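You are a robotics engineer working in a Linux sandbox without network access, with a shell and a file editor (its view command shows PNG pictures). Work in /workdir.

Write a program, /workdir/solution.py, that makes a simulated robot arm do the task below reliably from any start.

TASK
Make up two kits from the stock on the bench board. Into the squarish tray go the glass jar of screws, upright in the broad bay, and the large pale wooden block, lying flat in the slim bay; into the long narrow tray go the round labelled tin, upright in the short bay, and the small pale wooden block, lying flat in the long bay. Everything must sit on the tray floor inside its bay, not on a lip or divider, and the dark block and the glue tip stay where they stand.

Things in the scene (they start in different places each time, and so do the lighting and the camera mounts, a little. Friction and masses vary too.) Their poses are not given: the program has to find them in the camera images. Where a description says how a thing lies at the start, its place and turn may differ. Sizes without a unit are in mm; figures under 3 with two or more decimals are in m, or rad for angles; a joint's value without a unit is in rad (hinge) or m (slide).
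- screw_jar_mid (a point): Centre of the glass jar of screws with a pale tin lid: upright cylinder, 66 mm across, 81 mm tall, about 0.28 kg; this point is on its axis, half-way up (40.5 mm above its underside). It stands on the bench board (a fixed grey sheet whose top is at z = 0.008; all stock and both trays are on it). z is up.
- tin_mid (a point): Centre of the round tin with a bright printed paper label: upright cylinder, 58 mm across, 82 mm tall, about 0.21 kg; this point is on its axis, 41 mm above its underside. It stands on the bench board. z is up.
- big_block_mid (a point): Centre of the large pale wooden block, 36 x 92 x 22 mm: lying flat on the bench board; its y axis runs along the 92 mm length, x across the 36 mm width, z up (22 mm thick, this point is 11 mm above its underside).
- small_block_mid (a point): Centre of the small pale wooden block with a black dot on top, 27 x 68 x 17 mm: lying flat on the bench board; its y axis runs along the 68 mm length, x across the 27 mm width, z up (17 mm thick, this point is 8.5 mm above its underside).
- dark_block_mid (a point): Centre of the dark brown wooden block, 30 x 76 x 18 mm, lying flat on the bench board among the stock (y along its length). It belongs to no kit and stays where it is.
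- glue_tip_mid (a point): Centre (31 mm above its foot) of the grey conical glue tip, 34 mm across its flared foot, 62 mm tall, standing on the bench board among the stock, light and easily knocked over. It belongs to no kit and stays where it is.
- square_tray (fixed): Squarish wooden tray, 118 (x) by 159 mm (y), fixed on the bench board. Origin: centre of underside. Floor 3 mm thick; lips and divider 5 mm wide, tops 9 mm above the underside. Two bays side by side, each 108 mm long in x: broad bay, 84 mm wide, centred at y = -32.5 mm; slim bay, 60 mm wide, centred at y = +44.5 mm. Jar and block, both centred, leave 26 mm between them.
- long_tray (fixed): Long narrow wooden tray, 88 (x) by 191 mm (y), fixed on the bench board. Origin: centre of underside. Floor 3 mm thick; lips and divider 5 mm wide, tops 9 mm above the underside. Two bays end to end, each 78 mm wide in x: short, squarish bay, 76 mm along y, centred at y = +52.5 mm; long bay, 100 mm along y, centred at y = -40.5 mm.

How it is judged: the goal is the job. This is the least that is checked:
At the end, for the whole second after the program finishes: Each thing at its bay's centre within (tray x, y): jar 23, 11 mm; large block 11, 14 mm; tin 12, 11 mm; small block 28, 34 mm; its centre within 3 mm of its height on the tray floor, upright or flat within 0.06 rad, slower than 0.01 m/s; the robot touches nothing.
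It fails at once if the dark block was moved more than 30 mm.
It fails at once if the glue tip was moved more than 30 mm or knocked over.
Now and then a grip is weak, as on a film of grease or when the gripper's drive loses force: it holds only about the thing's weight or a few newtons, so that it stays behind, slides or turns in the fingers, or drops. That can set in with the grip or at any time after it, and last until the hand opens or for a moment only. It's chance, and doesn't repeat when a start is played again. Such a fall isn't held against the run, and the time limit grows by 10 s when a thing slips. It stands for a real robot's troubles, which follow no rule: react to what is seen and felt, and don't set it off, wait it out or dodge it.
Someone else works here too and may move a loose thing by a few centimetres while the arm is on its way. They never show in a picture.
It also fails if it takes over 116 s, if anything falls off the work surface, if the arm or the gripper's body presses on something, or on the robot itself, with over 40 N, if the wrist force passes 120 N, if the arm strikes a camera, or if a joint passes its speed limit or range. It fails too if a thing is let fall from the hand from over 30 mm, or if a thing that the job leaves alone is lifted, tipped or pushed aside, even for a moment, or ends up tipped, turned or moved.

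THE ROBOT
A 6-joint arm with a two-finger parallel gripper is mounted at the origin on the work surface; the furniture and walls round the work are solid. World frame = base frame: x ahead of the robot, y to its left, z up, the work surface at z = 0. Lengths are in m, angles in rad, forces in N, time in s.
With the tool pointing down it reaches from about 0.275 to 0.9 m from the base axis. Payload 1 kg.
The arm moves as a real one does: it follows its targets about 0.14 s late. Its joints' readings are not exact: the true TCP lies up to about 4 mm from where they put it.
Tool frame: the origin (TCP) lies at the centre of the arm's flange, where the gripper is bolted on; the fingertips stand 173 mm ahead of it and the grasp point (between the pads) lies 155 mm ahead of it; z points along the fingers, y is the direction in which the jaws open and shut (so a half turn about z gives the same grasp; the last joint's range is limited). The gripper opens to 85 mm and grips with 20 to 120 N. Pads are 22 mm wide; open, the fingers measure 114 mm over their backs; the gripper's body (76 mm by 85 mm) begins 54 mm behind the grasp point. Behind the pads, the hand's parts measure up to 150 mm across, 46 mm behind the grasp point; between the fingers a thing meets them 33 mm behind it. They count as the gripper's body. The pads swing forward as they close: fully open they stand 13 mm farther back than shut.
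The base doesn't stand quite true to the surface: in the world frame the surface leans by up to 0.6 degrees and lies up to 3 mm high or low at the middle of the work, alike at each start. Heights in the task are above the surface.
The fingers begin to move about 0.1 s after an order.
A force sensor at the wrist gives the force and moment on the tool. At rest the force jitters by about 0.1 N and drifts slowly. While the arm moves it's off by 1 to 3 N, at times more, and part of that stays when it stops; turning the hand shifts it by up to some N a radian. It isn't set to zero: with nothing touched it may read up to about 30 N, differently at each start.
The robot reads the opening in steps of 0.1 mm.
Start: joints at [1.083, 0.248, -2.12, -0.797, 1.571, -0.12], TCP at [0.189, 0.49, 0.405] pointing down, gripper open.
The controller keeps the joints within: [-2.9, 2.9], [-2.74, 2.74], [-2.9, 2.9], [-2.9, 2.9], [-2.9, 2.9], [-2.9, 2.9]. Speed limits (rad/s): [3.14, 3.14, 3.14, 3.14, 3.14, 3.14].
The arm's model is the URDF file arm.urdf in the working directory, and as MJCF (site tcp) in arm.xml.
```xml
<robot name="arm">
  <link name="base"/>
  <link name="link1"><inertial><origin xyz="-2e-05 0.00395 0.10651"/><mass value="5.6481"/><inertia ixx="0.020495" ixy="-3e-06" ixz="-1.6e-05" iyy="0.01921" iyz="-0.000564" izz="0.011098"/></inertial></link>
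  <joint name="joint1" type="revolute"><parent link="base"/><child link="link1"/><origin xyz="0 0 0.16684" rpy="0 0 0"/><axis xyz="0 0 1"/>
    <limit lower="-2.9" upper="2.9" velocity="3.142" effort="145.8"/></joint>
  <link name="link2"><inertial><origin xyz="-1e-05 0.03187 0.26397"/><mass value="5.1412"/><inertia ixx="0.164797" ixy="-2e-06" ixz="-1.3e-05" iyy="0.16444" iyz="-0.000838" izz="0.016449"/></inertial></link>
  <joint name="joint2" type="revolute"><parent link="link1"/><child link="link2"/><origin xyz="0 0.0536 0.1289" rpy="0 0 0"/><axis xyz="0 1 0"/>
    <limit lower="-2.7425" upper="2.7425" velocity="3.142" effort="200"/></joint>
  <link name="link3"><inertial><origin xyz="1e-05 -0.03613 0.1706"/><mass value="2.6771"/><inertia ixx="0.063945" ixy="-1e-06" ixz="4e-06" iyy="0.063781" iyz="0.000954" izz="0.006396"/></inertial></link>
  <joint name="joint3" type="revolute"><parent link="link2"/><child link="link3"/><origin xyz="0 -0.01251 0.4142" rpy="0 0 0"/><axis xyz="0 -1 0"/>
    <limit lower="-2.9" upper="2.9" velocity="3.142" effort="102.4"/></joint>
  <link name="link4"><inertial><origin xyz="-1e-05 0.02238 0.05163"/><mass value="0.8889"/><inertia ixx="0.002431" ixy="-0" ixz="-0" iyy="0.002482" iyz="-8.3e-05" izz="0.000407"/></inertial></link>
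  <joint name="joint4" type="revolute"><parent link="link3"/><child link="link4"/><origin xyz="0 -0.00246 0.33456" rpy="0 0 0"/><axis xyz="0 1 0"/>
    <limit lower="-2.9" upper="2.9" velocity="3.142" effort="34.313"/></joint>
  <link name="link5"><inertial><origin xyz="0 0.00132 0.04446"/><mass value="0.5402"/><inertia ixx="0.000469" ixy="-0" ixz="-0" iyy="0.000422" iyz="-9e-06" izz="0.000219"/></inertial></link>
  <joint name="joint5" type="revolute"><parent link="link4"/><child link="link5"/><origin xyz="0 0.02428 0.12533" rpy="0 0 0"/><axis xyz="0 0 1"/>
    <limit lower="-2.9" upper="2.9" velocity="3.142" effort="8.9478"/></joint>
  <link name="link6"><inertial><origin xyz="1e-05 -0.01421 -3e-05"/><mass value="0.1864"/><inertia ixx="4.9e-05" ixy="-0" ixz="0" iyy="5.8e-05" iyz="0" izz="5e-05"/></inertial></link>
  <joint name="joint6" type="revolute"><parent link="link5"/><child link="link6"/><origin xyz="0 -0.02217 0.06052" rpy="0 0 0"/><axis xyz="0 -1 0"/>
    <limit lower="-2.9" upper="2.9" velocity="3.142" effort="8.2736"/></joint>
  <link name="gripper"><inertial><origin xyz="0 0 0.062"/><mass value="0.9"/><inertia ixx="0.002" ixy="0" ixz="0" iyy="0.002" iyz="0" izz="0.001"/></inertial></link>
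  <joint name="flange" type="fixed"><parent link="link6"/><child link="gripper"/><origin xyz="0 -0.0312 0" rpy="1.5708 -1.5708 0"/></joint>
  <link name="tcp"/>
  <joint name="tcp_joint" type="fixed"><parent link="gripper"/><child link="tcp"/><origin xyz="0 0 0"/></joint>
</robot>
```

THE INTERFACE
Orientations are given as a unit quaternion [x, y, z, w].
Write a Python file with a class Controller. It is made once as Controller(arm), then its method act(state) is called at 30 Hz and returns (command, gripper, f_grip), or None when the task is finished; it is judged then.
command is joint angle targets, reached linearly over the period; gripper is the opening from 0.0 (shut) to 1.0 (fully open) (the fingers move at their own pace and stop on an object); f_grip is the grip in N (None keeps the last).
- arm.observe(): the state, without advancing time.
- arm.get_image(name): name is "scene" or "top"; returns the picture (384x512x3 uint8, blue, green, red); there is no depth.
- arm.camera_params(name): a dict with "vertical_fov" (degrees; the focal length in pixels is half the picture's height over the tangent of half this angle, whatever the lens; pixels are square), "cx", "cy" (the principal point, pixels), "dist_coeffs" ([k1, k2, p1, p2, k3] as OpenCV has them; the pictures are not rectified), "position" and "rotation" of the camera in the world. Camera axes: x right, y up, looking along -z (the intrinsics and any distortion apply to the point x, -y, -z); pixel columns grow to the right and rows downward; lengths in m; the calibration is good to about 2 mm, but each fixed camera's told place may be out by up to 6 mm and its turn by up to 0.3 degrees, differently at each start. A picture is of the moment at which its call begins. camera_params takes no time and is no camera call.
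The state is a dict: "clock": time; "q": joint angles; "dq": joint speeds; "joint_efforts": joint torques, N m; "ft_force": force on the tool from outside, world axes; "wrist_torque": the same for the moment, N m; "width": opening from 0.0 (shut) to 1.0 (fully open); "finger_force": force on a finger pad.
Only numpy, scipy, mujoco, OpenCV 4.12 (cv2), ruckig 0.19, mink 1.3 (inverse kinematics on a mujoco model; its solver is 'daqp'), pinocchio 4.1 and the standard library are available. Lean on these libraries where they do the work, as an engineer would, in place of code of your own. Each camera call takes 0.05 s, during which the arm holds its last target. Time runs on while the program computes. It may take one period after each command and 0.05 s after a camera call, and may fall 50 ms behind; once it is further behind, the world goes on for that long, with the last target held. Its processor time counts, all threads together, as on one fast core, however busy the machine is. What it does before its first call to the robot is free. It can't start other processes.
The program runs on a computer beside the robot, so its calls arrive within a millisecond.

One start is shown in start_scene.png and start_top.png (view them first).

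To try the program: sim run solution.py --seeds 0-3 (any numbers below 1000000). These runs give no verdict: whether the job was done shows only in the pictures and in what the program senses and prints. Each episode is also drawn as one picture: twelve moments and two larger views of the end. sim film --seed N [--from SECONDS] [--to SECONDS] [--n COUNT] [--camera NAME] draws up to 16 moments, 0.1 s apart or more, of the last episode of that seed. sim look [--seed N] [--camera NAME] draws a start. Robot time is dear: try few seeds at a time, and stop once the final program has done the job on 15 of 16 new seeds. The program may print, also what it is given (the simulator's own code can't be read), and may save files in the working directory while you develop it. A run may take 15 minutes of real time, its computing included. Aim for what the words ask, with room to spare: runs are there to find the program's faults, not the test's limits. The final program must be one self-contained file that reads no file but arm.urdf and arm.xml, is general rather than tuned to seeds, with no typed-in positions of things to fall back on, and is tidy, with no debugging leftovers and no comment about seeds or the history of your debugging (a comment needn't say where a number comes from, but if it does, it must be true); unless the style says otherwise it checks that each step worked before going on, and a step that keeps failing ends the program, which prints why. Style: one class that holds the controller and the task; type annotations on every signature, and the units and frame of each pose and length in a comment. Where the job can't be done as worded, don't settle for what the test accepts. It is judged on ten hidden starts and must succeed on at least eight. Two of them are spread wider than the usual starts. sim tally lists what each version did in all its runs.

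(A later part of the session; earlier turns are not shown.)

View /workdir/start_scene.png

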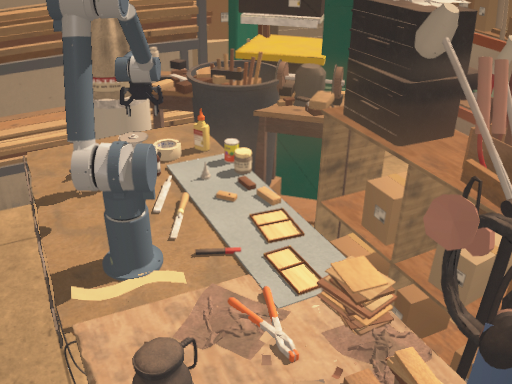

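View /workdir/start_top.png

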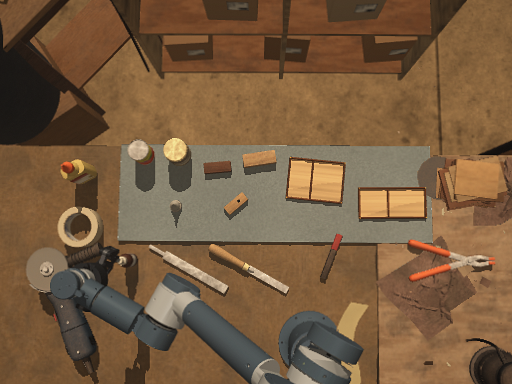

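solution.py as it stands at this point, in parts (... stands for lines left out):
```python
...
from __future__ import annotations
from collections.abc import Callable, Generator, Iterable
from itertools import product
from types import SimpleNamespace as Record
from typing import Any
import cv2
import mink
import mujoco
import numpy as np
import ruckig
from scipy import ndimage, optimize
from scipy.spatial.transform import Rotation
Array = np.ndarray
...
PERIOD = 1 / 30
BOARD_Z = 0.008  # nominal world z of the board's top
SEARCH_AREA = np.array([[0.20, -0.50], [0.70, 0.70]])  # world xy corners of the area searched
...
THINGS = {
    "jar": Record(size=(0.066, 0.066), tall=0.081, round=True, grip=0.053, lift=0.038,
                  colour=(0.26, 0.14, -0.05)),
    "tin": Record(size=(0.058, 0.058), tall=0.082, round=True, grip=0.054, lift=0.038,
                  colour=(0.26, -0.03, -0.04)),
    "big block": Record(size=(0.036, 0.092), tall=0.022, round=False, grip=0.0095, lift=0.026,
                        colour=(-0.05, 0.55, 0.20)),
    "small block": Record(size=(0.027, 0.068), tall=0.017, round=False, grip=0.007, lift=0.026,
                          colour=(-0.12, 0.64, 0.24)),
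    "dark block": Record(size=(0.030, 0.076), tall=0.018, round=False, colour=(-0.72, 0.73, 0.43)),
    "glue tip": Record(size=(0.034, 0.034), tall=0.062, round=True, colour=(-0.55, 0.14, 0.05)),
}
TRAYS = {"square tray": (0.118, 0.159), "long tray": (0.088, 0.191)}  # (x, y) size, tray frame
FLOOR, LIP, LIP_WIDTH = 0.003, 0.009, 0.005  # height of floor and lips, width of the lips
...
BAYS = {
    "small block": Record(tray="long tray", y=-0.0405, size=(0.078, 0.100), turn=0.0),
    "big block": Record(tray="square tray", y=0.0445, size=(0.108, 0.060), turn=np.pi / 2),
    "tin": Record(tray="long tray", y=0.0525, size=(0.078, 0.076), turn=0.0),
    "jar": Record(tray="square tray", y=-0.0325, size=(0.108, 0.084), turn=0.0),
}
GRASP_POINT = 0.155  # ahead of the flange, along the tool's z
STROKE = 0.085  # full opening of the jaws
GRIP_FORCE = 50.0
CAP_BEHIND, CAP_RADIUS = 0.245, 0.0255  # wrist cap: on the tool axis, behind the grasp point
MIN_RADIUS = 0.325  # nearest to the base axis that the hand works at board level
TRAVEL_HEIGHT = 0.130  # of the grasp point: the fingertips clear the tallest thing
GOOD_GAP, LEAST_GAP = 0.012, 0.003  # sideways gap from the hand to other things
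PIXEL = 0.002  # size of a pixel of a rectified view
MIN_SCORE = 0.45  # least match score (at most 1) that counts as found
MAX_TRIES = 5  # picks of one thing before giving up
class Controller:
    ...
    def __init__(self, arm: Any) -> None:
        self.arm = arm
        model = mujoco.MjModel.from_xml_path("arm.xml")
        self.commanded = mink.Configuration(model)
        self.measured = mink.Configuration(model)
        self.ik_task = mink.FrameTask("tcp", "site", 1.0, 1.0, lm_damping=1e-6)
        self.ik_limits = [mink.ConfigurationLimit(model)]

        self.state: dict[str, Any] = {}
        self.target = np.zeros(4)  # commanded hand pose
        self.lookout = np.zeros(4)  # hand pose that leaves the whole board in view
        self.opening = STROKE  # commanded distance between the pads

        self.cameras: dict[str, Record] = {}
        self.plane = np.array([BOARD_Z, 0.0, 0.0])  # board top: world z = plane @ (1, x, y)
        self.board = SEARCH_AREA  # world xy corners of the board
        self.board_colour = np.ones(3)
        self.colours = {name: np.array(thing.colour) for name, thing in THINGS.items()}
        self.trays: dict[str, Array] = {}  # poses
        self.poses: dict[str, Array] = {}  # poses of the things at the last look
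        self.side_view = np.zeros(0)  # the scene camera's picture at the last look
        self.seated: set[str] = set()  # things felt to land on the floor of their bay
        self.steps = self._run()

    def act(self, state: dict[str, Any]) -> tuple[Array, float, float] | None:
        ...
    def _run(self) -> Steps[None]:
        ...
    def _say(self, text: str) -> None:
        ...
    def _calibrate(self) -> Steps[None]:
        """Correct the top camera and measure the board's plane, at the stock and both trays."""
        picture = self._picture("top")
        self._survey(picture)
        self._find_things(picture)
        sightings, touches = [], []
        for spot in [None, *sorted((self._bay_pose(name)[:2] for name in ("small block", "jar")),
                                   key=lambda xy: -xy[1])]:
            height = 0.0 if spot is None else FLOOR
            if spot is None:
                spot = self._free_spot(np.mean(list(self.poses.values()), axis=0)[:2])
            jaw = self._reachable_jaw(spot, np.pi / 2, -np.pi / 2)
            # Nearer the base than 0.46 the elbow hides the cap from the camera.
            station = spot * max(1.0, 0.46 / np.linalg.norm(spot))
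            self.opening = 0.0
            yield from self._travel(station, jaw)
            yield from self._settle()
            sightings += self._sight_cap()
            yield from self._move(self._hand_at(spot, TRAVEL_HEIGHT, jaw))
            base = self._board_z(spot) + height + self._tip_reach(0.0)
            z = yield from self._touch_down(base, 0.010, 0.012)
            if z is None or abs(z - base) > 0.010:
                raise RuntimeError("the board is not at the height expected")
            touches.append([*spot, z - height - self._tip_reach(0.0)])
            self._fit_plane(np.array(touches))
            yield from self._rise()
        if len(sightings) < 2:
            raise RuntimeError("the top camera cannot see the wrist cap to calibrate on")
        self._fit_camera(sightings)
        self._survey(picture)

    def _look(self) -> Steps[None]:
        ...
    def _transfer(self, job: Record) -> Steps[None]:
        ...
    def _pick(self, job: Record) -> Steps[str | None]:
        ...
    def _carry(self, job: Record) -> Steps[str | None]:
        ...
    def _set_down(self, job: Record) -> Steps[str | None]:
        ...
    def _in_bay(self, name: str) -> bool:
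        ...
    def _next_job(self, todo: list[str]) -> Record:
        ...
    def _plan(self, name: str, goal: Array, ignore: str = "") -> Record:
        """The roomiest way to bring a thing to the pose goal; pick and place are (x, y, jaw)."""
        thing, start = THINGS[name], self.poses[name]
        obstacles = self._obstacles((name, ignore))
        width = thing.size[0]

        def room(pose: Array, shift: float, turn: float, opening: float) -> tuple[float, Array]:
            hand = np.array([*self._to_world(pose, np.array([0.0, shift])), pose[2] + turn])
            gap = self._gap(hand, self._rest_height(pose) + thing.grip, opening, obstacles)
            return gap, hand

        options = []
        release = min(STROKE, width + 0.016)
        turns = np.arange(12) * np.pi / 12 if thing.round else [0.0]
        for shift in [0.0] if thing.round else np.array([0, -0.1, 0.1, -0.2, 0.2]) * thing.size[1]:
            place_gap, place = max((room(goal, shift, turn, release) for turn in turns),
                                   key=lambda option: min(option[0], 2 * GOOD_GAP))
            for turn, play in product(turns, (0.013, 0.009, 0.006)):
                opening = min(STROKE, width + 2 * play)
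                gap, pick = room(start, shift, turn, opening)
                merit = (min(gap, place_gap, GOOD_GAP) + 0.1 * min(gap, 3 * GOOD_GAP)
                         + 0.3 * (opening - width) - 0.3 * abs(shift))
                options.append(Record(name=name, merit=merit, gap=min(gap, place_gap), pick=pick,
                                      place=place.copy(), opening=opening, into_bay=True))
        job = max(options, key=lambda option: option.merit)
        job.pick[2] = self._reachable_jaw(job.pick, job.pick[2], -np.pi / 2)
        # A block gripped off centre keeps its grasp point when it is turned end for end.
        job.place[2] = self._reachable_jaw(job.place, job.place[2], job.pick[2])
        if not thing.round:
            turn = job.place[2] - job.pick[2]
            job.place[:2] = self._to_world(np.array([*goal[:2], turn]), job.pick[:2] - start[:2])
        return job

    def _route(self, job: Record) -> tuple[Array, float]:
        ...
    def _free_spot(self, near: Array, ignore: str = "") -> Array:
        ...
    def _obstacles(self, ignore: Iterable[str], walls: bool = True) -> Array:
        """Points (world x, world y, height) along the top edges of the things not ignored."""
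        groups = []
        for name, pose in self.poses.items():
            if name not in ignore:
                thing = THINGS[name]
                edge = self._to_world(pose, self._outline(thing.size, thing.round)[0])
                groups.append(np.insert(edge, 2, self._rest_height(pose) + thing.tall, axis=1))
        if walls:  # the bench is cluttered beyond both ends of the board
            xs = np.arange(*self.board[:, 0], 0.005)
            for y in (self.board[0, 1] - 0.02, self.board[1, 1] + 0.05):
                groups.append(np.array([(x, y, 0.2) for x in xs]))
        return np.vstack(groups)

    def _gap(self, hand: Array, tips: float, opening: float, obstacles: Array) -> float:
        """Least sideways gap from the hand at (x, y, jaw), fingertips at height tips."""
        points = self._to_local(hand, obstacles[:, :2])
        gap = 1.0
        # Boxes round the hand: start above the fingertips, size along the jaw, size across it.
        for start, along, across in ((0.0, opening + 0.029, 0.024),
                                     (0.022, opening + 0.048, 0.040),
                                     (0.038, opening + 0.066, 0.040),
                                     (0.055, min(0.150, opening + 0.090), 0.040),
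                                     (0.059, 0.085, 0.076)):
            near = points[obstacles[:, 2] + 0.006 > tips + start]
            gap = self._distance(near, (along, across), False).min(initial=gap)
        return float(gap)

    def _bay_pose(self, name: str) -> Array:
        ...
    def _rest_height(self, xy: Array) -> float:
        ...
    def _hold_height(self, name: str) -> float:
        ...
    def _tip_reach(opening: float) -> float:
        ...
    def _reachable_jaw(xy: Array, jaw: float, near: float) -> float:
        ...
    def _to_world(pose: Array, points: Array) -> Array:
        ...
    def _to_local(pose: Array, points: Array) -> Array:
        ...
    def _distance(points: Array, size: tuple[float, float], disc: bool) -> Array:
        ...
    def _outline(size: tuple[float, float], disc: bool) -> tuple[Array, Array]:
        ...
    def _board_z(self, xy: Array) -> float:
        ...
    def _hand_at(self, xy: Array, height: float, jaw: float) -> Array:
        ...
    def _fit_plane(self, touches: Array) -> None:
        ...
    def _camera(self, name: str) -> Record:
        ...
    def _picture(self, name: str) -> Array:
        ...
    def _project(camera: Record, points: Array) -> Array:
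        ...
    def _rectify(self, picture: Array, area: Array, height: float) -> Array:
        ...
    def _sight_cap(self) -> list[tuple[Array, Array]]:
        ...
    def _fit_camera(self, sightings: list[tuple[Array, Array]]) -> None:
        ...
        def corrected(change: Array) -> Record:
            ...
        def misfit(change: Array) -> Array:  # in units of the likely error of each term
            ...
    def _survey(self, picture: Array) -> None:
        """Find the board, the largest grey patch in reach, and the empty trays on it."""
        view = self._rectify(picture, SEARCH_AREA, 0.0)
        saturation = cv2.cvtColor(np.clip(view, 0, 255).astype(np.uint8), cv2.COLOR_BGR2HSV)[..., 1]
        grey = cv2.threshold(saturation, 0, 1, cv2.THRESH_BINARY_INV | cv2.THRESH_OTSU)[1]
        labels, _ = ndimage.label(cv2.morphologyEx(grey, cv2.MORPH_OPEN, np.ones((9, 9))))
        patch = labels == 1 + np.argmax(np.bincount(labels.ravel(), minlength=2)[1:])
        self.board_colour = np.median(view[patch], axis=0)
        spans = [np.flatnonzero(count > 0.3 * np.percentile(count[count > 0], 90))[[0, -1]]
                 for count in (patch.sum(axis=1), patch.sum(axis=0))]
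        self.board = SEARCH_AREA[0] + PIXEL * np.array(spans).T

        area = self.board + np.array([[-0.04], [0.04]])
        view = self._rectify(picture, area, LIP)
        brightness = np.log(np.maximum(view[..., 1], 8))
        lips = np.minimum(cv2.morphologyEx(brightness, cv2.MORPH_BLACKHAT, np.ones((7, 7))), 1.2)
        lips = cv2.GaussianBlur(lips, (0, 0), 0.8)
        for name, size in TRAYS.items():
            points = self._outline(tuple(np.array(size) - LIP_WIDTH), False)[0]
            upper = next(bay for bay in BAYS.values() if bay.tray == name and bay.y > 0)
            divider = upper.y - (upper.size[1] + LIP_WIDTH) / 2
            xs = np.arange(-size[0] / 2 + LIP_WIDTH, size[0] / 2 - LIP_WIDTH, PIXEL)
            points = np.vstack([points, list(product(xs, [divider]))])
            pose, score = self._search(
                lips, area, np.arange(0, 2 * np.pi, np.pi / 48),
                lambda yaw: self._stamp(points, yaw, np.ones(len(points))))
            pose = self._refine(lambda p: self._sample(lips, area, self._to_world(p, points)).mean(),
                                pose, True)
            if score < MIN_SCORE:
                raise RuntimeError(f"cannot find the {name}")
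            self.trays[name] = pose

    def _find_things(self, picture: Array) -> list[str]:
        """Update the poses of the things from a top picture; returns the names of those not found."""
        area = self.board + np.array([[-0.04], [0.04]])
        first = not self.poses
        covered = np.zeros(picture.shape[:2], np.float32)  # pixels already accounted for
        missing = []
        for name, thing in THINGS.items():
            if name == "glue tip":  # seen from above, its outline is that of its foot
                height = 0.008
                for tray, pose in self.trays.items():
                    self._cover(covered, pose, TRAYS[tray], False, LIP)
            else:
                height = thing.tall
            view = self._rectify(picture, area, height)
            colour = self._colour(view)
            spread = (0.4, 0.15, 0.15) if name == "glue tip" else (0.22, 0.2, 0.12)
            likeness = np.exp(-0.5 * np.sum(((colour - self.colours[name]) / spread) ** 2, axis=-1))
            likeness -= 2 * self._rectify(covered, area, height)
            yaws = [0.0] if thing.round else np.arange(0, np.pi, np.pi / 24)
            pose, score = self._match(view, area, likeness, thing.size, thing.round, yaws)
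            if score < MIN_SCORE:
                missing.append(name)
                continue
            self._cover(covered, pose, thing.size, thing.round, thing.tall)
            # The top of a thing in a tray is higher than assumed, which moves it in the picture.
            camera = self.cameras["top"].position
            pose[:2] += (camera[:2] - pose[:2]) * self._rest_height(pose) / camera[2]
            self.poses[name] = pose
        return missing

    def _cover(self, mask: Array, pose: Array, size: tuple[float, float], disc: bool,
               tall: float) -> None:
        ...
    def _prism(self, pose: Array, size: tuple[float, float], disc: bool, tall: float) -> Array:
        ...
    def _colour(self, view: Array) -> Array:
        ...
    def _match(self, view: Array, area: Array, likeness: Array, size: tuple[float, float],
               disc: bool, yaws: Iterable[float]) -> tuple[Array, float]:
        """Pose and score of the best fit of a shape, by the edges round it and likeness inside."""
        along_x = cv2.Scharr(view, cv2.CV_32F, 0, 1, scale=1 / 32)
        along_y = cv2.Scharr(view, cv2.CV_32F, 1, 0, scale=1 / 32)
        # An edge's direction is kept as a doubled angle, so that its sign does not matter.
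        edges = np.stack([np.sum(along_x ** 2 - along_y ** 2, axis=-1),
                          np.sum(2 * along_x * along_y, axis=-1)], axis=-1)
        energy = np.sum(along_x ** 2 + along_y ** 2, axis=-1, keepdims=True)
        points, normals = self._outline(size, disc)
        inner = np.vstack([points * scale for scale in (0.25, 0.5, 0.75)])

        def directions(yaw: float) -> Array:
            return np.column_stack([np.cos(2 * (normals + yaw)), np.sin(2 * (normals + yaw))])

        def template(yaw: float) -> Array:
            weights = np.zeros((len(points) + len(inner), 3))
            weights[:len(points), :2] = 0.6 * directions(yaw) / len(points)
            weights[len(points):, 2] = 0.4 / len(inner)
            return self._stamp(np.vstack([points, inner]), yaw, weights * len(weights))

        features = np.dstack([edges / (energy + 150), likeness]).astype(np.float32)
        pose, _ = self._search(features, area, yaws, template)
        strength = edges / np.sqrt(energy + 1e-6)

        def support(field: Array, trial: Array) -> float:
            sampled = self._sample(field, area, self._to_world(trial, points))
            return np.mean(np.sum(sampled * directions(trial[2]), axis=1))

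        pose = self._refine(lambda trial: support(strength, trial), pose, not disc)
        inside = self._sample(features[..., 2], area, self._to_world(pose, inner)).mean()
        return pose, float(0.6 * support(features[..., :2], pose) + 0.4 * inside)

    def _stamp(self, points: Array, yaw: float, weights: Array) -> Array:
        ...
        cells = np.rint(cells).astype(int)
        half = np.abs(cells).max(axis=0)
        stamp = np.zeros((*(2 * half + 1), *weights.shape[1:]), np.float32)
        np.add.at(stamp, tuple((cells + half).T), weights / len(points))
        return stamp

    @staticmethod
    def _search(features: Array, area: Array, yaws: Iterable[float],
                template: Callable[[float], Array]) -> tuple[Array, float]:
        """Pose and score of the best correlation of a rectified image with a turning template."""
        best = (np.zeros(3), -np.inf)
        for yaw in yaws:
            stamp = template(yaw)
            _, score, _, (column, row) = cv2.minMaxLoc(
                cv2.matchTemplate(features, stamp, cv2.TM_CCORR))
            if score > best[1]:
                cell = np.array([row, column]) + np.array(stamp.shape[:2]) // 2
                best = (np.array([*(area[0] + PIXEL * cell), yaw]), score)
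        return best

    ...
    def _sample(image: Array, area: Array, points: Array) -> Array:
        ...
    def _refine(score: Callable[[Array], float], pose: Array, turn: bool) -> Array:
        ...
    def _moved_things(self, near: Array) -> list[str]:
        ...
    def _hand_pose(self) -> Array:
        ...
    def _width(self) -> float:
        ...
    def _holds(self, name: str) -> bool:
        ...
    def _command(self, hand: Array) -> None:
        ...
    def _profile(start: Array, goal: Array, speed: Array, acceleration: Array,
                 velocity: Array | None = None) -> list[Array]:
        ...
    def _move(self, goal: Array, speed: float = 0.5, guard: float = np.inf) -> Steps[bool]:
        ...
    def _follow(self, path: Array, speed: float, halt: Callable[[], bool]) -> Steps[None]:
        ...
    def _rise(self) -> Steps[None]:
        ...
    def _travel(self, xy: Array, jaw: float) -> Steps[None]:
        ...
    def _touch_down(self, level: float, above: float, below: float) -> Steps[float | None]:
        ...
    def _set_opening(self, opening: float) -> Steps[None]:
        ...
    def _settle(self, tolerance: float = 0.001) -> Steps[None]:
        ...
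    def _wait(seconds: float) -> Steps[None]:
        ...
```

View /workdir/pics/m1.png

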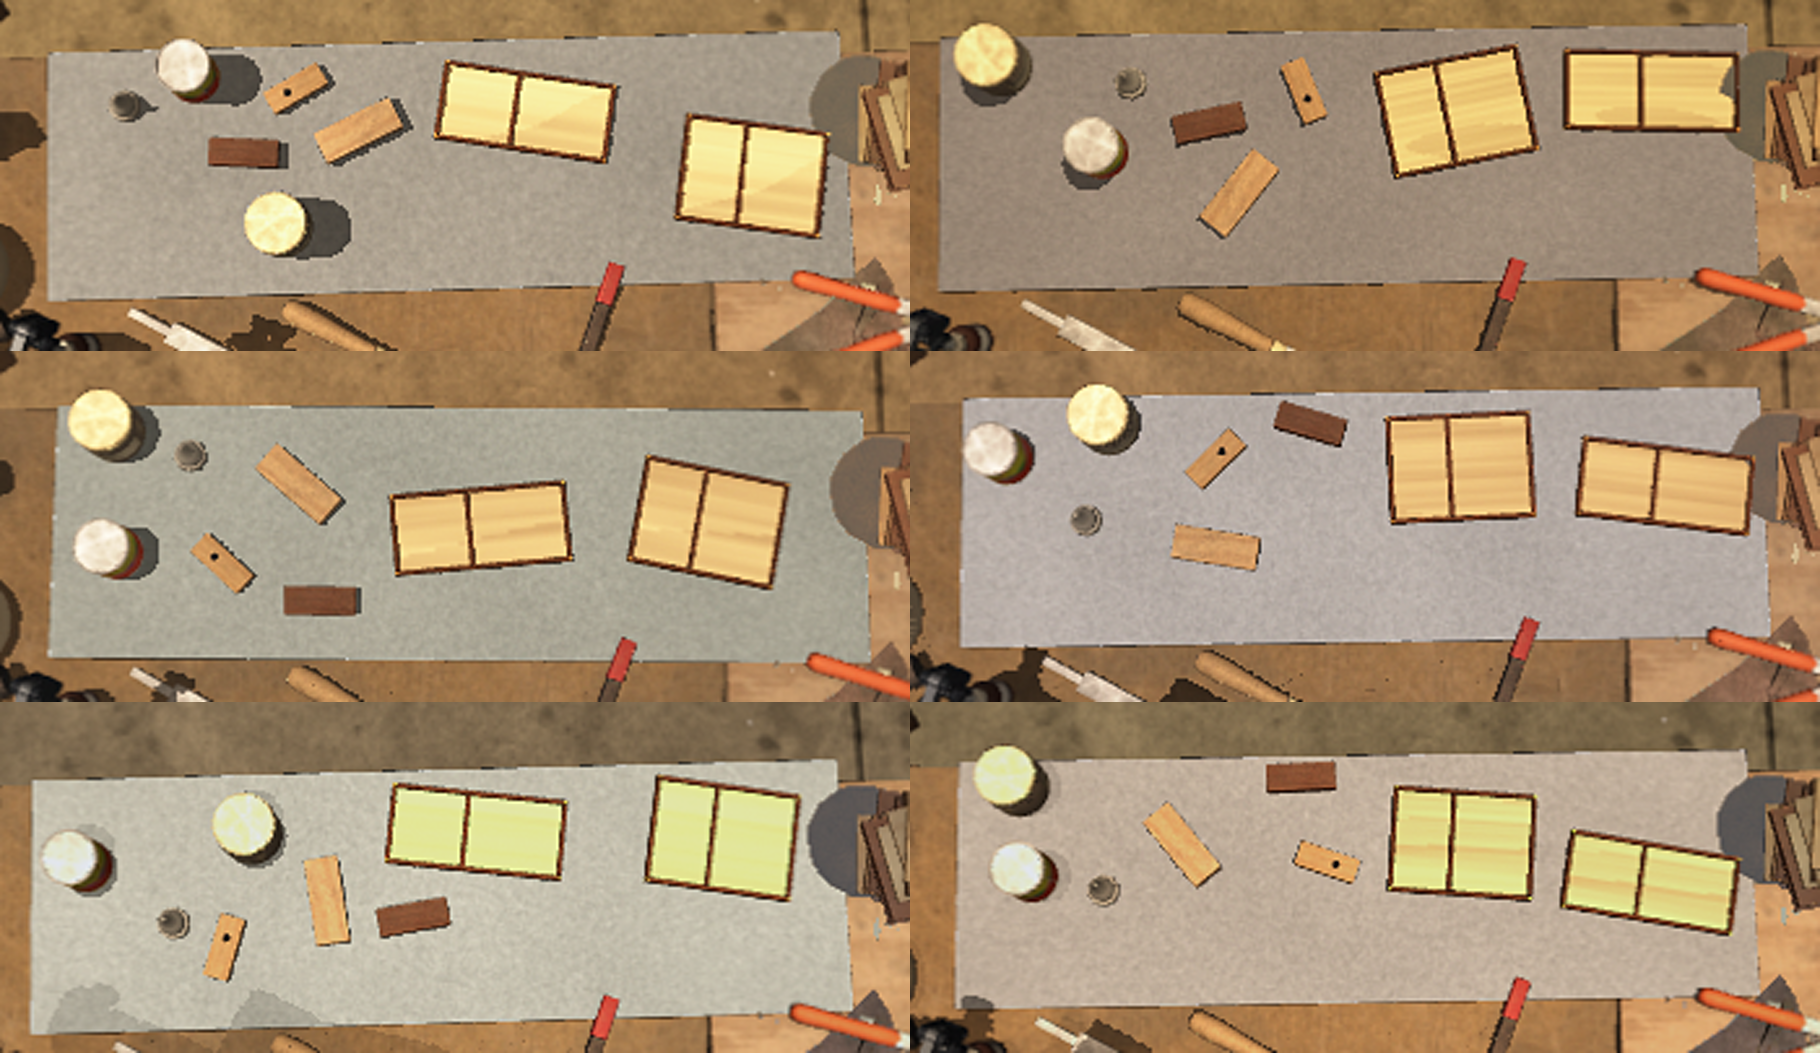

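```bash
cd /workdir; python - <<'E'
s=open('solution.py').read()
def rep(a,b):
    global s
    assert s.count(a)==1,(s.count(a),a); s=s.replace(a,b)
rep('''        self.arm = arm
''','''        self.arm = arm
        cv2.setNumThreads(1)
''')
rep('''        self.colours = {name: np.array(thing.colour) for name, thing in THINGS.items()}
''','''        self.first_view = np.zeros(0)  # the top camera's picture with the trays still empty
''')
rep('''        picture = self._picture("top")
        self._survey(picture)
        self._find_things(picture)
''','''        self.first_view = self._picture("top")
        self._survey(self.first_view)
        self._find_things(self.first_view)
''')
rep('''        self._fit_camera(sightings)
        self._survey(picture)''','''        self._fit_camera(sightings)
        self._survey(self.first_view)''')
rep('''        first = not self.poses
        covered = np.zeros(picture.shape[:2], np.float32)  # pixels already accounted for
        missing = []
        for name, thing in THINGS.items():
            if name == "glue tip":  # seen from above, its outline is that of its foot
                height = 0.008
                for tray, pose in self.trays.items():
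                    self._cover(covered, pose, TRAYS[tray], False, LIP)
            else:
                height = thing.tall
''','''        # Pixels already accounted for: the bare parts of the trays, then each thing found.
        covered = np.zeros(picture.shape[:2], np.float32)
        for name, pose in self.trays.items():
            self._cover(covered, pose, TRAYS[name], False, LIP)
        covered *= np.abs(cv2.blur(picture - self.first_view, (3, 3))).max(axis=-1) < 6
        missing = []
        for name, thing in THINGS.items():
            height = 0.008 if name == "glue tip" else thing.tall  # of the outline seen from above
''')
rep("colour - self.colours[name]","colour - thing.colour")
rep("likeness -= 2 * self._rectify","likeness -= self._rectify")
rep('''                edge = self._to_world(pose, self._outline(thing.size, thing.round)[0])
                groups.append(np.insert(edge, 2, self._rest_height(pose) + thing.tall, axis=1))
''','''                edge = self._outline(thing.size, thing.round)[0]
                rings = GLUE_TIP_TAPER if name == "glue tip" else [(1.0, thing.tall)]
                groups += [np.insert(self._to_world(pose, edge * scale), 2,
                                     self._rest_height(pose) + height, axis=1)
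                           for scale, height in rings]
''')
rep('''TRAYS = {''','''GLUE_TIP_TAPER = [(1.0, 0.020), (0.75, 0.036), (0.5, 0.050), (0.3, 0.062)]  # width share, height
TRAYS = {''')
rep('''        pose, _ = self._search(features, area, yaws, template)
''','''        # Search only round the few places where the colour is most alike.
        alike = cv2.GaussianBlur(features[..., 2], (0, 0), min(size) / 3 / PIXEL)
        peaks = np.argwhere(alike == ndimage.maximum_filter(alike, int(max(size) / PIXEL)))
        peaks = peaks[np.argsort(-alike[tuple(peaks.T)])[:5]]
        half = int((np.hypot(*size) / 2 + 0.025) / PIXEL)
        padded = np.pad(features, ((half, half), (half, half), (0, 0)))
        stamps = [(yaw, template(yaw)) for yaw in yaws]
        pose, _ = max((self._search(padded[row:row + 2 * half + 1, column:column + 2 * half + 1],
                                    area[0] + PIXEL * (np.array([row, column]) - half), stamps)
                       for row, column in peaks), key=lambda found: found[1])
''')
rep('''    def _search(features: Array, area: Array, yaws: Iterable[float],
                template: Callable[[float], Array]) -> tuple[Array, float]:
        """Pose and score of the best correlation of a rectified image with a turning template."""
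        best = (np.zeros(3), -np.inf)
        for yaw in yaws:
            stamp = template(yaw)
''','''    def _search(features: Array, corner: Array,
                stamps: list[tuple[float, Array]]) -> tuple[Array, float]:
        """Pose and score of the (yaw, template) that best fits a rectified image from a world xy."""
        best = (np.zeros(3), -np.inf)
        for yaw, stamp in stamps:
''')
rep("(area[0] + PIXEL * cell)","(corner + PIXEL * cell)")
rep('''self._search(
                lips, area, np.arange(0, 2 * np.pi, np.pi / 48),
                lambda yaw: self._stamp(points, yaw, np.ones(len(points))))''','''self._search(lips, area[0], [
                (yaw, self._stamp(points, yaw, np.ones(len(points))))
                for yaw in np.arange(0, 2 * np.pi, np.pi / 48)])''')
open('solution.py','w').write(s)
E
python dev/off.py; python -m cProfile -s tottime dev/off.py | grep -A16 tottime
```

View /workdir/pics/m1.png

```text
   ncalls  tottime  percall  cumtime  percall filename:lineno(function)
      192    0.292    0.002    0.292    0.002 {matchTemplate}
  103/100    0.089    0.001    0.102    0.001 {built-in method _imp.create_dynamic}
      583    0.089    0.000    0.089    0.000 {built-in method marshal.loads}
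   103/61    0.075    0.001    0.463    0.008 {built-in method _imp.exec_dynamic}
       44    0.032    0.001    0.032    0.001 {built-in method builtins.compile}
      583    0.022    0.000    0.112    0.000 <frozen importlib._bootstrap_external>:779(_compile_bytecode)
       12    0.022    0.002    0.022    0.002 {built-in method _pickle.load}
   1758/6    0.019    0.000    1.027    0.171 <frozen importlib._bootstrap>:480(_call_with_frames_removed)
     3429    0.018    0.000    0.018    0.000 {built-in method posix.stat}
     1594    0.018    0.000    0.068    0.000 <frozen importlib._bootstrap_external>:1621(find_spec)
     1087    0.016    0.000    0.016    0.000 {built-in method _io.open_code}
     1085    0.016    0.000    0.016    0.000 {method 'read' of '_io.BufferedReader' objects}
  785/747    0.015    0.000    0.065    0.000 {built-in method builtins.__build_class__}
       78    0.015    0.000    0.015    0.000 {remap}
      244    0.015    0.000    0.015    0.000 {built-in method builtins.eval}
    610/1    0.013    0.000    1.436    1.436 {built-in method builtins.exec}
Traceback (most recent call last):
  File "/workdir/dev/off.py", line 31, in <module>
    c=mk(d); t=time.process_time(); im=c._picture('top'); c._survey(im); t1=time.process_time(); miss=c._find_things(im); t2=time.process_time()
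                                                                                                      ~~~~~~~~~~~~~~^^^^
  File "/workdir/solution.py", line 590, in _find_things
    covered *= np.abs(cv2.blur(picture - self.first_view, (3, 3))).max(axis=-1) < 6
                               ~~~~~~~~^~~~~~~~~~~~~~~~~
ValueError: operands could not be broadcast together with shapes (384,512,3) (0,) 
Traceback (most recent call last):
  File "dev/off.py", line 31, in <module>
    c=mk(d); t=time.process_time(); im=c._picture('top'); c._survey(im); t1=time.process_time(); miss=c._find_things(im); t2=time.process_time()
                                                                                                      ~~~~~~~~~~~~~~^^^^
  File "/workdir/solution.py", line 590, in _find_things
    covered *= np.abs(cv2.blur(picture - self.first_view, (3, 3))).max(axis=-1) < 6
                               ~~~~~~~~^~~~~~~~~~~~~~~~~
ValueError: operands could not be broadcast together with shapes (384,512,3) (0,)
```

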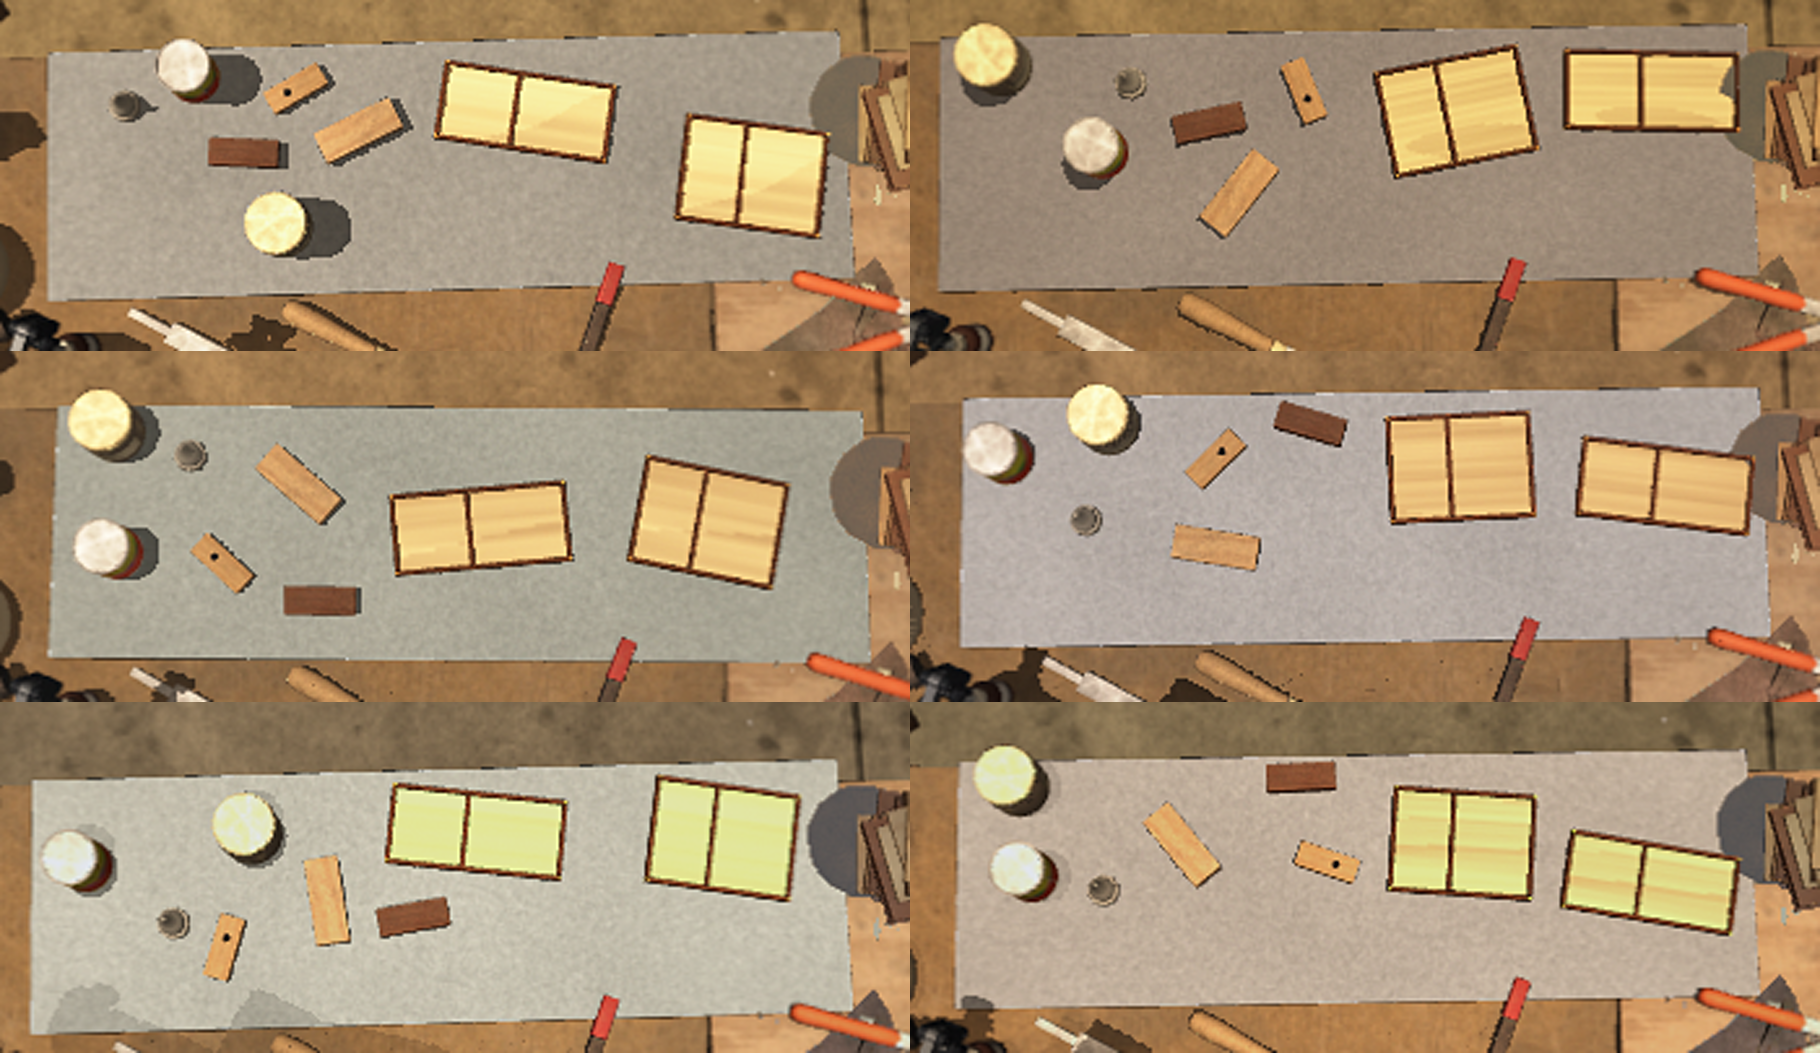

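```bash
cd /workdir; sed -i "s/im=c._picture('top'); c._survey/im=c.first_view=c._picture('top'); c._survey/; s#pics/m1.png#pics/o1.png#" dev/off.py; python dev/off.py
```

```text
[] [0.752 0.748 0.798 0.759 0.799 0.62 ] [ 0.278 -0.354  0.554  0.542] 0.33 0.84
    small block 0.014 [ 0.504  0.264 -2.638] [ 0.463 -0.028 -3.321] 0.053 0.038 0.14
    big block 0.051 [ 0.454  0.196 -2.713] [ 0.399 -0.189 -1.737] 0.062 0.026 0.12
    tin 0.051 [ 0.519  0.376 -3.142] [ 0.479  0.063 -3.321] 0.084 0.038 0.09
    jar 0.064 [ 0.351  0.282 -3.142] [ 0.387 -0.265 -3.308] 0.085 0.038 0.08
[] [0.778 0.804 0.768 0.738 0.638 0.595] [ 0.27  -0.346  0.542  0.546] 0.28 0.75
    small block 0.027 [ 0.477  0.15  -1.197] [ 0.468 -0.264 -0.037] 0.053 0.026 0.1
    big block 0.019 [ 0.369  0.221 -2.259] [ 0.444  0.032 -1.393] 0.062 0.026 0.1
    tin 0.042 [ 0.416  0.367 -2.618] [ 0.472 -0.171 -3.179] 0.084 0.038 0.1
    jar 0.079 [ 0.511  0.476 -3.142] [ 0.458 -0.044 -2.964] 0.085 0.038 0.09
[] [0.806 0.727 0.758 0.75  0.827 0.654] [ 0.278 -0.342  0.552  0.54 ] 0.35 0.92
    small block 0.03 [ 0.379  0.354 -0.728] [0.422 0.036 0.087] 0.053 0.038 0.13
    big block 0.068 [ 0.464  0.273 -0.711] [ 0.434 -0.125 -1.77 ] 0.062 0.038 0.1
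    tin 0.039 [ 0.393  0.467 -2.356] [ 0.414  0.129 -3.055] 0.084 0.038 0.09
    jar 0.065 [ 0.521  0.473 -3.142] [ 0.418 -0.201 -3.341] 0.085 0.038 0.08
[] [0.784 0.717 0.646 0.781 0.725 0.755] [ 0.274 -0.348  0.548  0.534] 0.31 0.82
    small block 0.021 [ 0.476  0.253 -2.371] [ 0.433 -0.278 -3.276] 0.053 0.026 0.11
    big block 0.047 [ 0.376  0.251 -0.163] [ 0.461  0.03  -1.536] 0.062 0.026 0.1
    tin 0.059 [ 0.481  0.483 -3.142] [ 0.446 -0.185 -3.276] 0.084 0.038 0.1
    jar 0.039 [ 0.513  0.371 -3.142] [ 0.464 -0.047 -3.107] 0.085 0.038 0.08
[] [0.636 0.69  0.718 0.728 0.751 0.687] [ 0.268 -0.352  0.542  0.538] 0.31 0.82
    big block 0.013 [ 0.408  0.221 -1.463] [ 0.471 -0.164 -1.743] 0.062 0.026 0.11
    tin 0.072 [ 0.448  0.478 -3.142] [ 0.477  0.11  -3.278] 0.084 0.038 0.11
    jar 0.072 [ 0.477  0.299 -3.142] [ 0.449 -0.238 -3.314] 0.085 0.038 0.09
Traceback (most recent call last):
  File "/workdir/dev/off.py", line 35, in <module>
    t=time.process_time(); j=c._next_job(todo); r,l=c._route(j); R.append(r); print('   ',j.name,round(j.gap,3),j.pick,j.place,round(j.opening,3),l,round(time.process_time()-t,2))
                             ~~~~~~~~~~~^^^^^^
  File "/workdir/solution.py", line 280, in _next_job
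    raise RuntimeError(f"there is no room for the hand at the {job.name}")
RuntimeError: there is no room for the hand at the small block
```

```bash
cd /workdir; python - <<'E'
s=open('solution.py').read()
def rep(a,b):
    global s
    assert s.count(a)==1,(s.count(a),a); s=s.replace(a,b)
rep('''(0.022, opening + 0.048, 0.040),
                                     (0.038, opening + 0.066, 0.040),
                                     (0.055, min(0.150, opening + 0.090), 0.040),
                                     (0.059, 0.085, 0.076)):
            near = points[obstacles[:, 2] + 0.006 > tips + start]''','''(0.026, opening + 0.046, 0.030),
                                     (0.038, opening + 0.068, 0.030),
                                     (0.038, opening + 0.030, 0.040),
                                     (0.060, min(0.150, opening + 0.090), 0.040),
                                     (0.060, 0.085, 0.076)):
            near = points[obstacles[:, 2] + 0.004 > tips + start]''')
rep('''        for shift in [0.0] if thing.round else np.array([0, -0.1, 0.1, -0.2, 0.2]) * thing.size[1]:
''','''        shifts = [0.0] if thing.round else np.linspace(-0.33, 0.33, 7) * thing.size[1]
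        for shift in shifts:
''')
rep("(0.013, 0.009, 0.006)","(0.013, 0.010, 0.007, 0.005)")
rep('''merit = (min(gap, place_gap, GOOD_GAP) + 0.1 * min(gap, 3 * GOOD_GAP)
                         + 0.3 * (opening - width) - 0.3 * abs(shift))''','''merit = (min(gap, place_gap, GOOD_GAP) + 0.1 * min(gap, 3 * GOOD_GAP)
                         + 0.5 * min(gap, (opening - width) / 2) - 0.25 * abs(shift))''')
open('solution.py','w').write(s)
E
python dev/off.py;python -m cProfile -s tottime dev/off.py | grep -A12 tottime
```

```text
[] [0.752 0.748 0.798 0.759 0.799 0.62 ] [ 0.278 -0.354  0.554  0.542] 0.33 0.82
    small block 0.014 [ 0.504  0.264 -2.638] [ 0.463 -0.028 -3.321] 0.053 0.038 0.16
    big block 0.051 [ 0.454  0.196 -2.713] [ 0.399 -0.189 -1.737] 0.062 0.026 0.11
    tin 0.051 [ 0.519  0.376 -3.142] [ 0.479  0.063 -3.321] 0.084 0.038 0.11
    jar 0.064 [ 0.351  0.282 -3.142] [ 0.387 -0.265 -3.308] 0.085 0.038 0.08
[] [0.778 0.804 0.768 0.738 0.638 0.595] [ 0.27  -0.346  0.542  0.546] 0.3 0.83
    small block 0.027 [ 0.477  0.15  -1.197] [ 0.468 -0.264 -0.037] 0.053 0.026 0.16
    big block 0.019 [ 0.369  0.221 -2.259] [ 0.444  0.032 -1.393] 0.062 0.026 0.12
    tin 0.042 [ 0.416  0.367 -2.618] [ 0.472 -0.171 -3.179] 0.084 0.038 0.12
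    jar 0.082 [ 0.511  0.476 -3.142] [ 0.458 -0.044 -2.964] 0.085 0.038 0.09
[] [0.806 0.727 0.758 0.75  0.827 0.654] [ 0.278 -0.342  0.552  0.54 ] 0.33 0.84
    small block 0.03 [ 0.379  0.354 -0.728] [0.422 0.036 0.087] 0.053 0.038 0.15
    big block 0.068 [ 0.464  0.273 -0.711] [ 0.434 -0.125 -1.77 ] 0.062 0.038 0.13
    tin 0.044 [ 0.393  0.467 -2.356] [ 0.414  0.129 -3.055] 0.084 0.038 0.11
    jar 0.065 [ 0.521  0.473 -3.142] [ 0.418 -0.201 -3.341] 0.085 0.038 0.09
[] [0.784 0.717 0.646 0.781 0.725 0.755] [ 0.274 -0.348  0.548  0.534] 0.33 0.82
    small block 0.021 [ 0.476  0.253 -2.371] [ 0.433 -0.278 -3.276] 0.053 0.026 0.13
    big block 0.047 [ 0.376  0.251 -0.163] [ 0.461  0.03  -1.536] 0.062 0.026 0.11
    tin 0.063 [ 0.481  0.483 -3.142] [ 0.446 -0.185 -3.276] 0.084 0.038 0.11
    jar 0.039 [ 0.513  0.371 -3.142] [ 0.464 -0.047 -3.107] 0.085 0.038 0.09
[] [0.636 0.69  0.718 0.728 0.751 0.687] [ 0.268 -0.352  0.542  0.538] 0.33 0.82
    small block 0.009 [ 0.334  0.337 -1.88 ] [ 0.468  0.04  -3.278] 0.041 0.038 0.15
    big block 0.014 [ 0.409  0.221 -1.463] [ 0.472 -0.164 -1.743] 0.062 0.038 0.13
    tin 0.072 [ 0.448  0.478 -3.142] [ 0.477  0.11  -3.278] 0.084 0.038 0.11
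    jar 0.072 [ 0.477  0.299 -3.142] [ 0.449 -0.238 -3.314] 0.085 0.038 0.09
[] [0.703 0.652 0.737 0.614 0.779 0.699] [ 0.274 -0.354  0.546  0.538] 0.33 0.81
    small block 0.034 [ 0.427  0.13  -0.34 ] [ 0.389 -0.264 -0.188] 0.053 0.026 0.14
    big block 0.025 [ 0.449  0.286 -0.893] [ 0.448  0.025 -1.662] 0.062 0.026 0.11
    tin 0.036 [ 0.419  0.451 -1.047] [ 0.406 -0.172 -0.188] 0.084 0.038 0.11
    jar 0.079 [ 0.515  0.467 -3.142] [ 0.441 -0.052 -3.233] 0.085 0.038 0.09
[] [0.693 0.708 0.721 0.766 0.738 0.841] [ 0.274 -0.358  0.55   0.538] 0.25 0.73
    small block 0.013 [ 0.428  0.214 -2.417] [ 0.469 -0.103 -3.208] 0.053 0.026 0.13
    big block 0.044 [ 0.523  0.152 -0.292] [ 0.434 -0.197 -1.619] 0.062 0.026 0.08
    tin 0.033 [ 0.485  0.465 -0.262] [ 0.476  0.012 -0.067] 0.084 0.038 0.13
    jar 0.057 [ 0.509  0.375 -3.142] [ 0.43  -0.274 -3.19 ] 0.085 0.038 0.08
[] [0.798 0.675 0.7   0.719 0.739 0.735] [ 0.276 -0.354  0.55   0.54 ] 0.31 0.83
    small block 0.017 [ 0.355  0.323 -2.538] [ 0.373 -0.261 -3.01 ] 0.053 0.026 0.16
    big block 0.032 [ 0.478  0.147 -1.192] [ 0.441  0.043 -1.679] 0.062 0.026 0.13
    tin 0.086 [ 0.471  0.339 -3.142] [ 0.361 -0.169 -3.01 ] 0.084 0.038 0.12
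    jar 0.079 [ 0.515  0.473 -3.142] [ 0.433 -0.034 -3.25 ] 0.085 0.038 0.09
[] [0.687 0.647 0.771 0.745 0.707 0.653] [ 0.274 -0.358  0.548  0.538] 0.33 0.74
    small block 0.025 [ 0.421  0.167 -2.061] [ 0.44  -0.062 -3.196] 0.053 0.026 0.13
    big block 0.054 [ 0.502  0.153 -0.191] [ 0.415 -0.192 -1.457] 0.062 0.026 0.1
    tin 0.088 [ 0.344  0.289 -3.142] [ 0.445  0.03  -3.196] 0.084 0.038 0.09
    jar 0.067 [ 0.512  0.369 -3.142] [ 0.424 -0.268 -3.028] 0.085 0.038 0.09
[] [0.771 0.708 0.801 0.756 0.742 0.667] [ 0.274 -0.35   0.548  0.542] 0.25 0.68
    small block 0.025 [ 0.423  0.268 -0.583] [ 0.478 -0.058  0.134] 0.053 0.026 0.15
    big block 0.051 [ 0.517  0.157 -3.102] [ 0.437 -0.194 -1.714] 0.062 0.026 0.1
    tin 0.037 [ 0.414  0.461 -1.047] [0.466 0.034 0.134] 0.084 0.038 0.09
    jar 0.057 [ 0.363  0.38  -3.142] [ 0.426 -0.27  -3.285] 0.085 0.038 0.07
[] [0.742 0.708 0.83  0.691 0.629 0.691] [ 0.28  -0.354  0.556  0.54 ] 0.24 0.65
    small block 0.024 [ 0.385  0.228 -0.97 ] [ 0.389 -0.268  0.164] 0.053 0.026 0.13
    big block 0.047 [ 0.5    0.246 -0.824] [ 0.465  0.052 -1.463] 0.062 0.026 0.1
    tin 0.055 [ 0.524  0.374 -3.142] [ 0.374 -0.176 -2.978] 0.084 0.038 0.09
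    jar 0.074 [ 0.52   0.478 -3.142] [ 0.473 -0.024 -3.034] 0.085 0.038 0.07
['jar', 'tin'] [0.268 0.321 0.72  0.726 0.748 0.65 ] [ 0.266 -0.354  0.54   0.538] 0.26 0.74
   ncalls  tottime  percall  cumtime  percall filename:lineno(function)
     6804    9.794    0.001    9.794    0.001 {matchTemplate}
   181147    2.302    0.000    2.302    0.000 {method 'reduce' of 'numpy.ufunc' objects}
       44    0.862    0.020    3.365    0.076 solution.py:317(_route)
    59022    0.779    0.000    2.350    0.000 solution.py:451(_distance)
     7465    0.604    0.000    2.587    0.000 solution.py:393(_gap)
     4693    0.542    0.000    0.542    0.000 {remap}
    59122    0.532    0.000    1.416    0.000 _linalg.py:2623(norm)
    21697    0.374    0.000    0.405    0.000 solution.py:445(_to_local)
       12    0.224    0.019   10.197    0.850 solution.py:585(_find_things)
       72    0.219    0.003    8.953    0.124 solution.py:630(_match)
   129532    0.218    0.000    0.218    0.000 {built-in method numpy.array}
      320    0.208    0.001    0.210    0.001 _methods.py:98(_clip)
Traceback (most recent call last):
  File "/workdir/dev/off.py", line 35, in <module>
    t=time.process_time(); j=c._next_job(todo); r,l=c._route(j); R.append(r); print('   ',j.name,round(j.gap,3),j.pick,j.place,round(j.opening,3),l,round(time.process_time()-t,2))
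                             ~~~~~~~~~~~^^^^^^
  File "/workdir/solution.py", line 263, in _next_job
    jobs = [self._plan(name, self._bay_pose(name)) for name in todo]
            ~~~~~~~~~~^^^^^^^^^^^^^^^^^^^^^^^^^^^^
  File "/workdir/solution.py", line 285, in _plan
    thing, start = THINGS[name], self.poses[name]
                                 ~~~~~~~~~~^^^^^^
KeyError: 'tin'
Traceback (most recent call last):
  File "dev/off.py", line 35, in <module>
    t=time.process_time(); j=c._next_job(todo); r,l=c._route(j); R.append(r); print('   ',j.name,round(j.gap,3),j.pick,j.place,round(j.opening,3),l,round(time.process_time()-t,2))
                             ~~~~~~~~~~~^^^^^^
  File "/workdir/solution.py", line 263, in _next_job
    jobs = [self._plan(name, self._bay_pose(name)) for name in todo]
            ~~~~~~~~~~^^^^^^^^^^^^^^^^^^^^^^^^^^^^
  File "/workdir/solution.py", line 285, in _plan
    thing, start = THINGS[name], self.poses[name]
                                 ~~~~~~~~~~^^^^^^
KeyError: 'tin'
```

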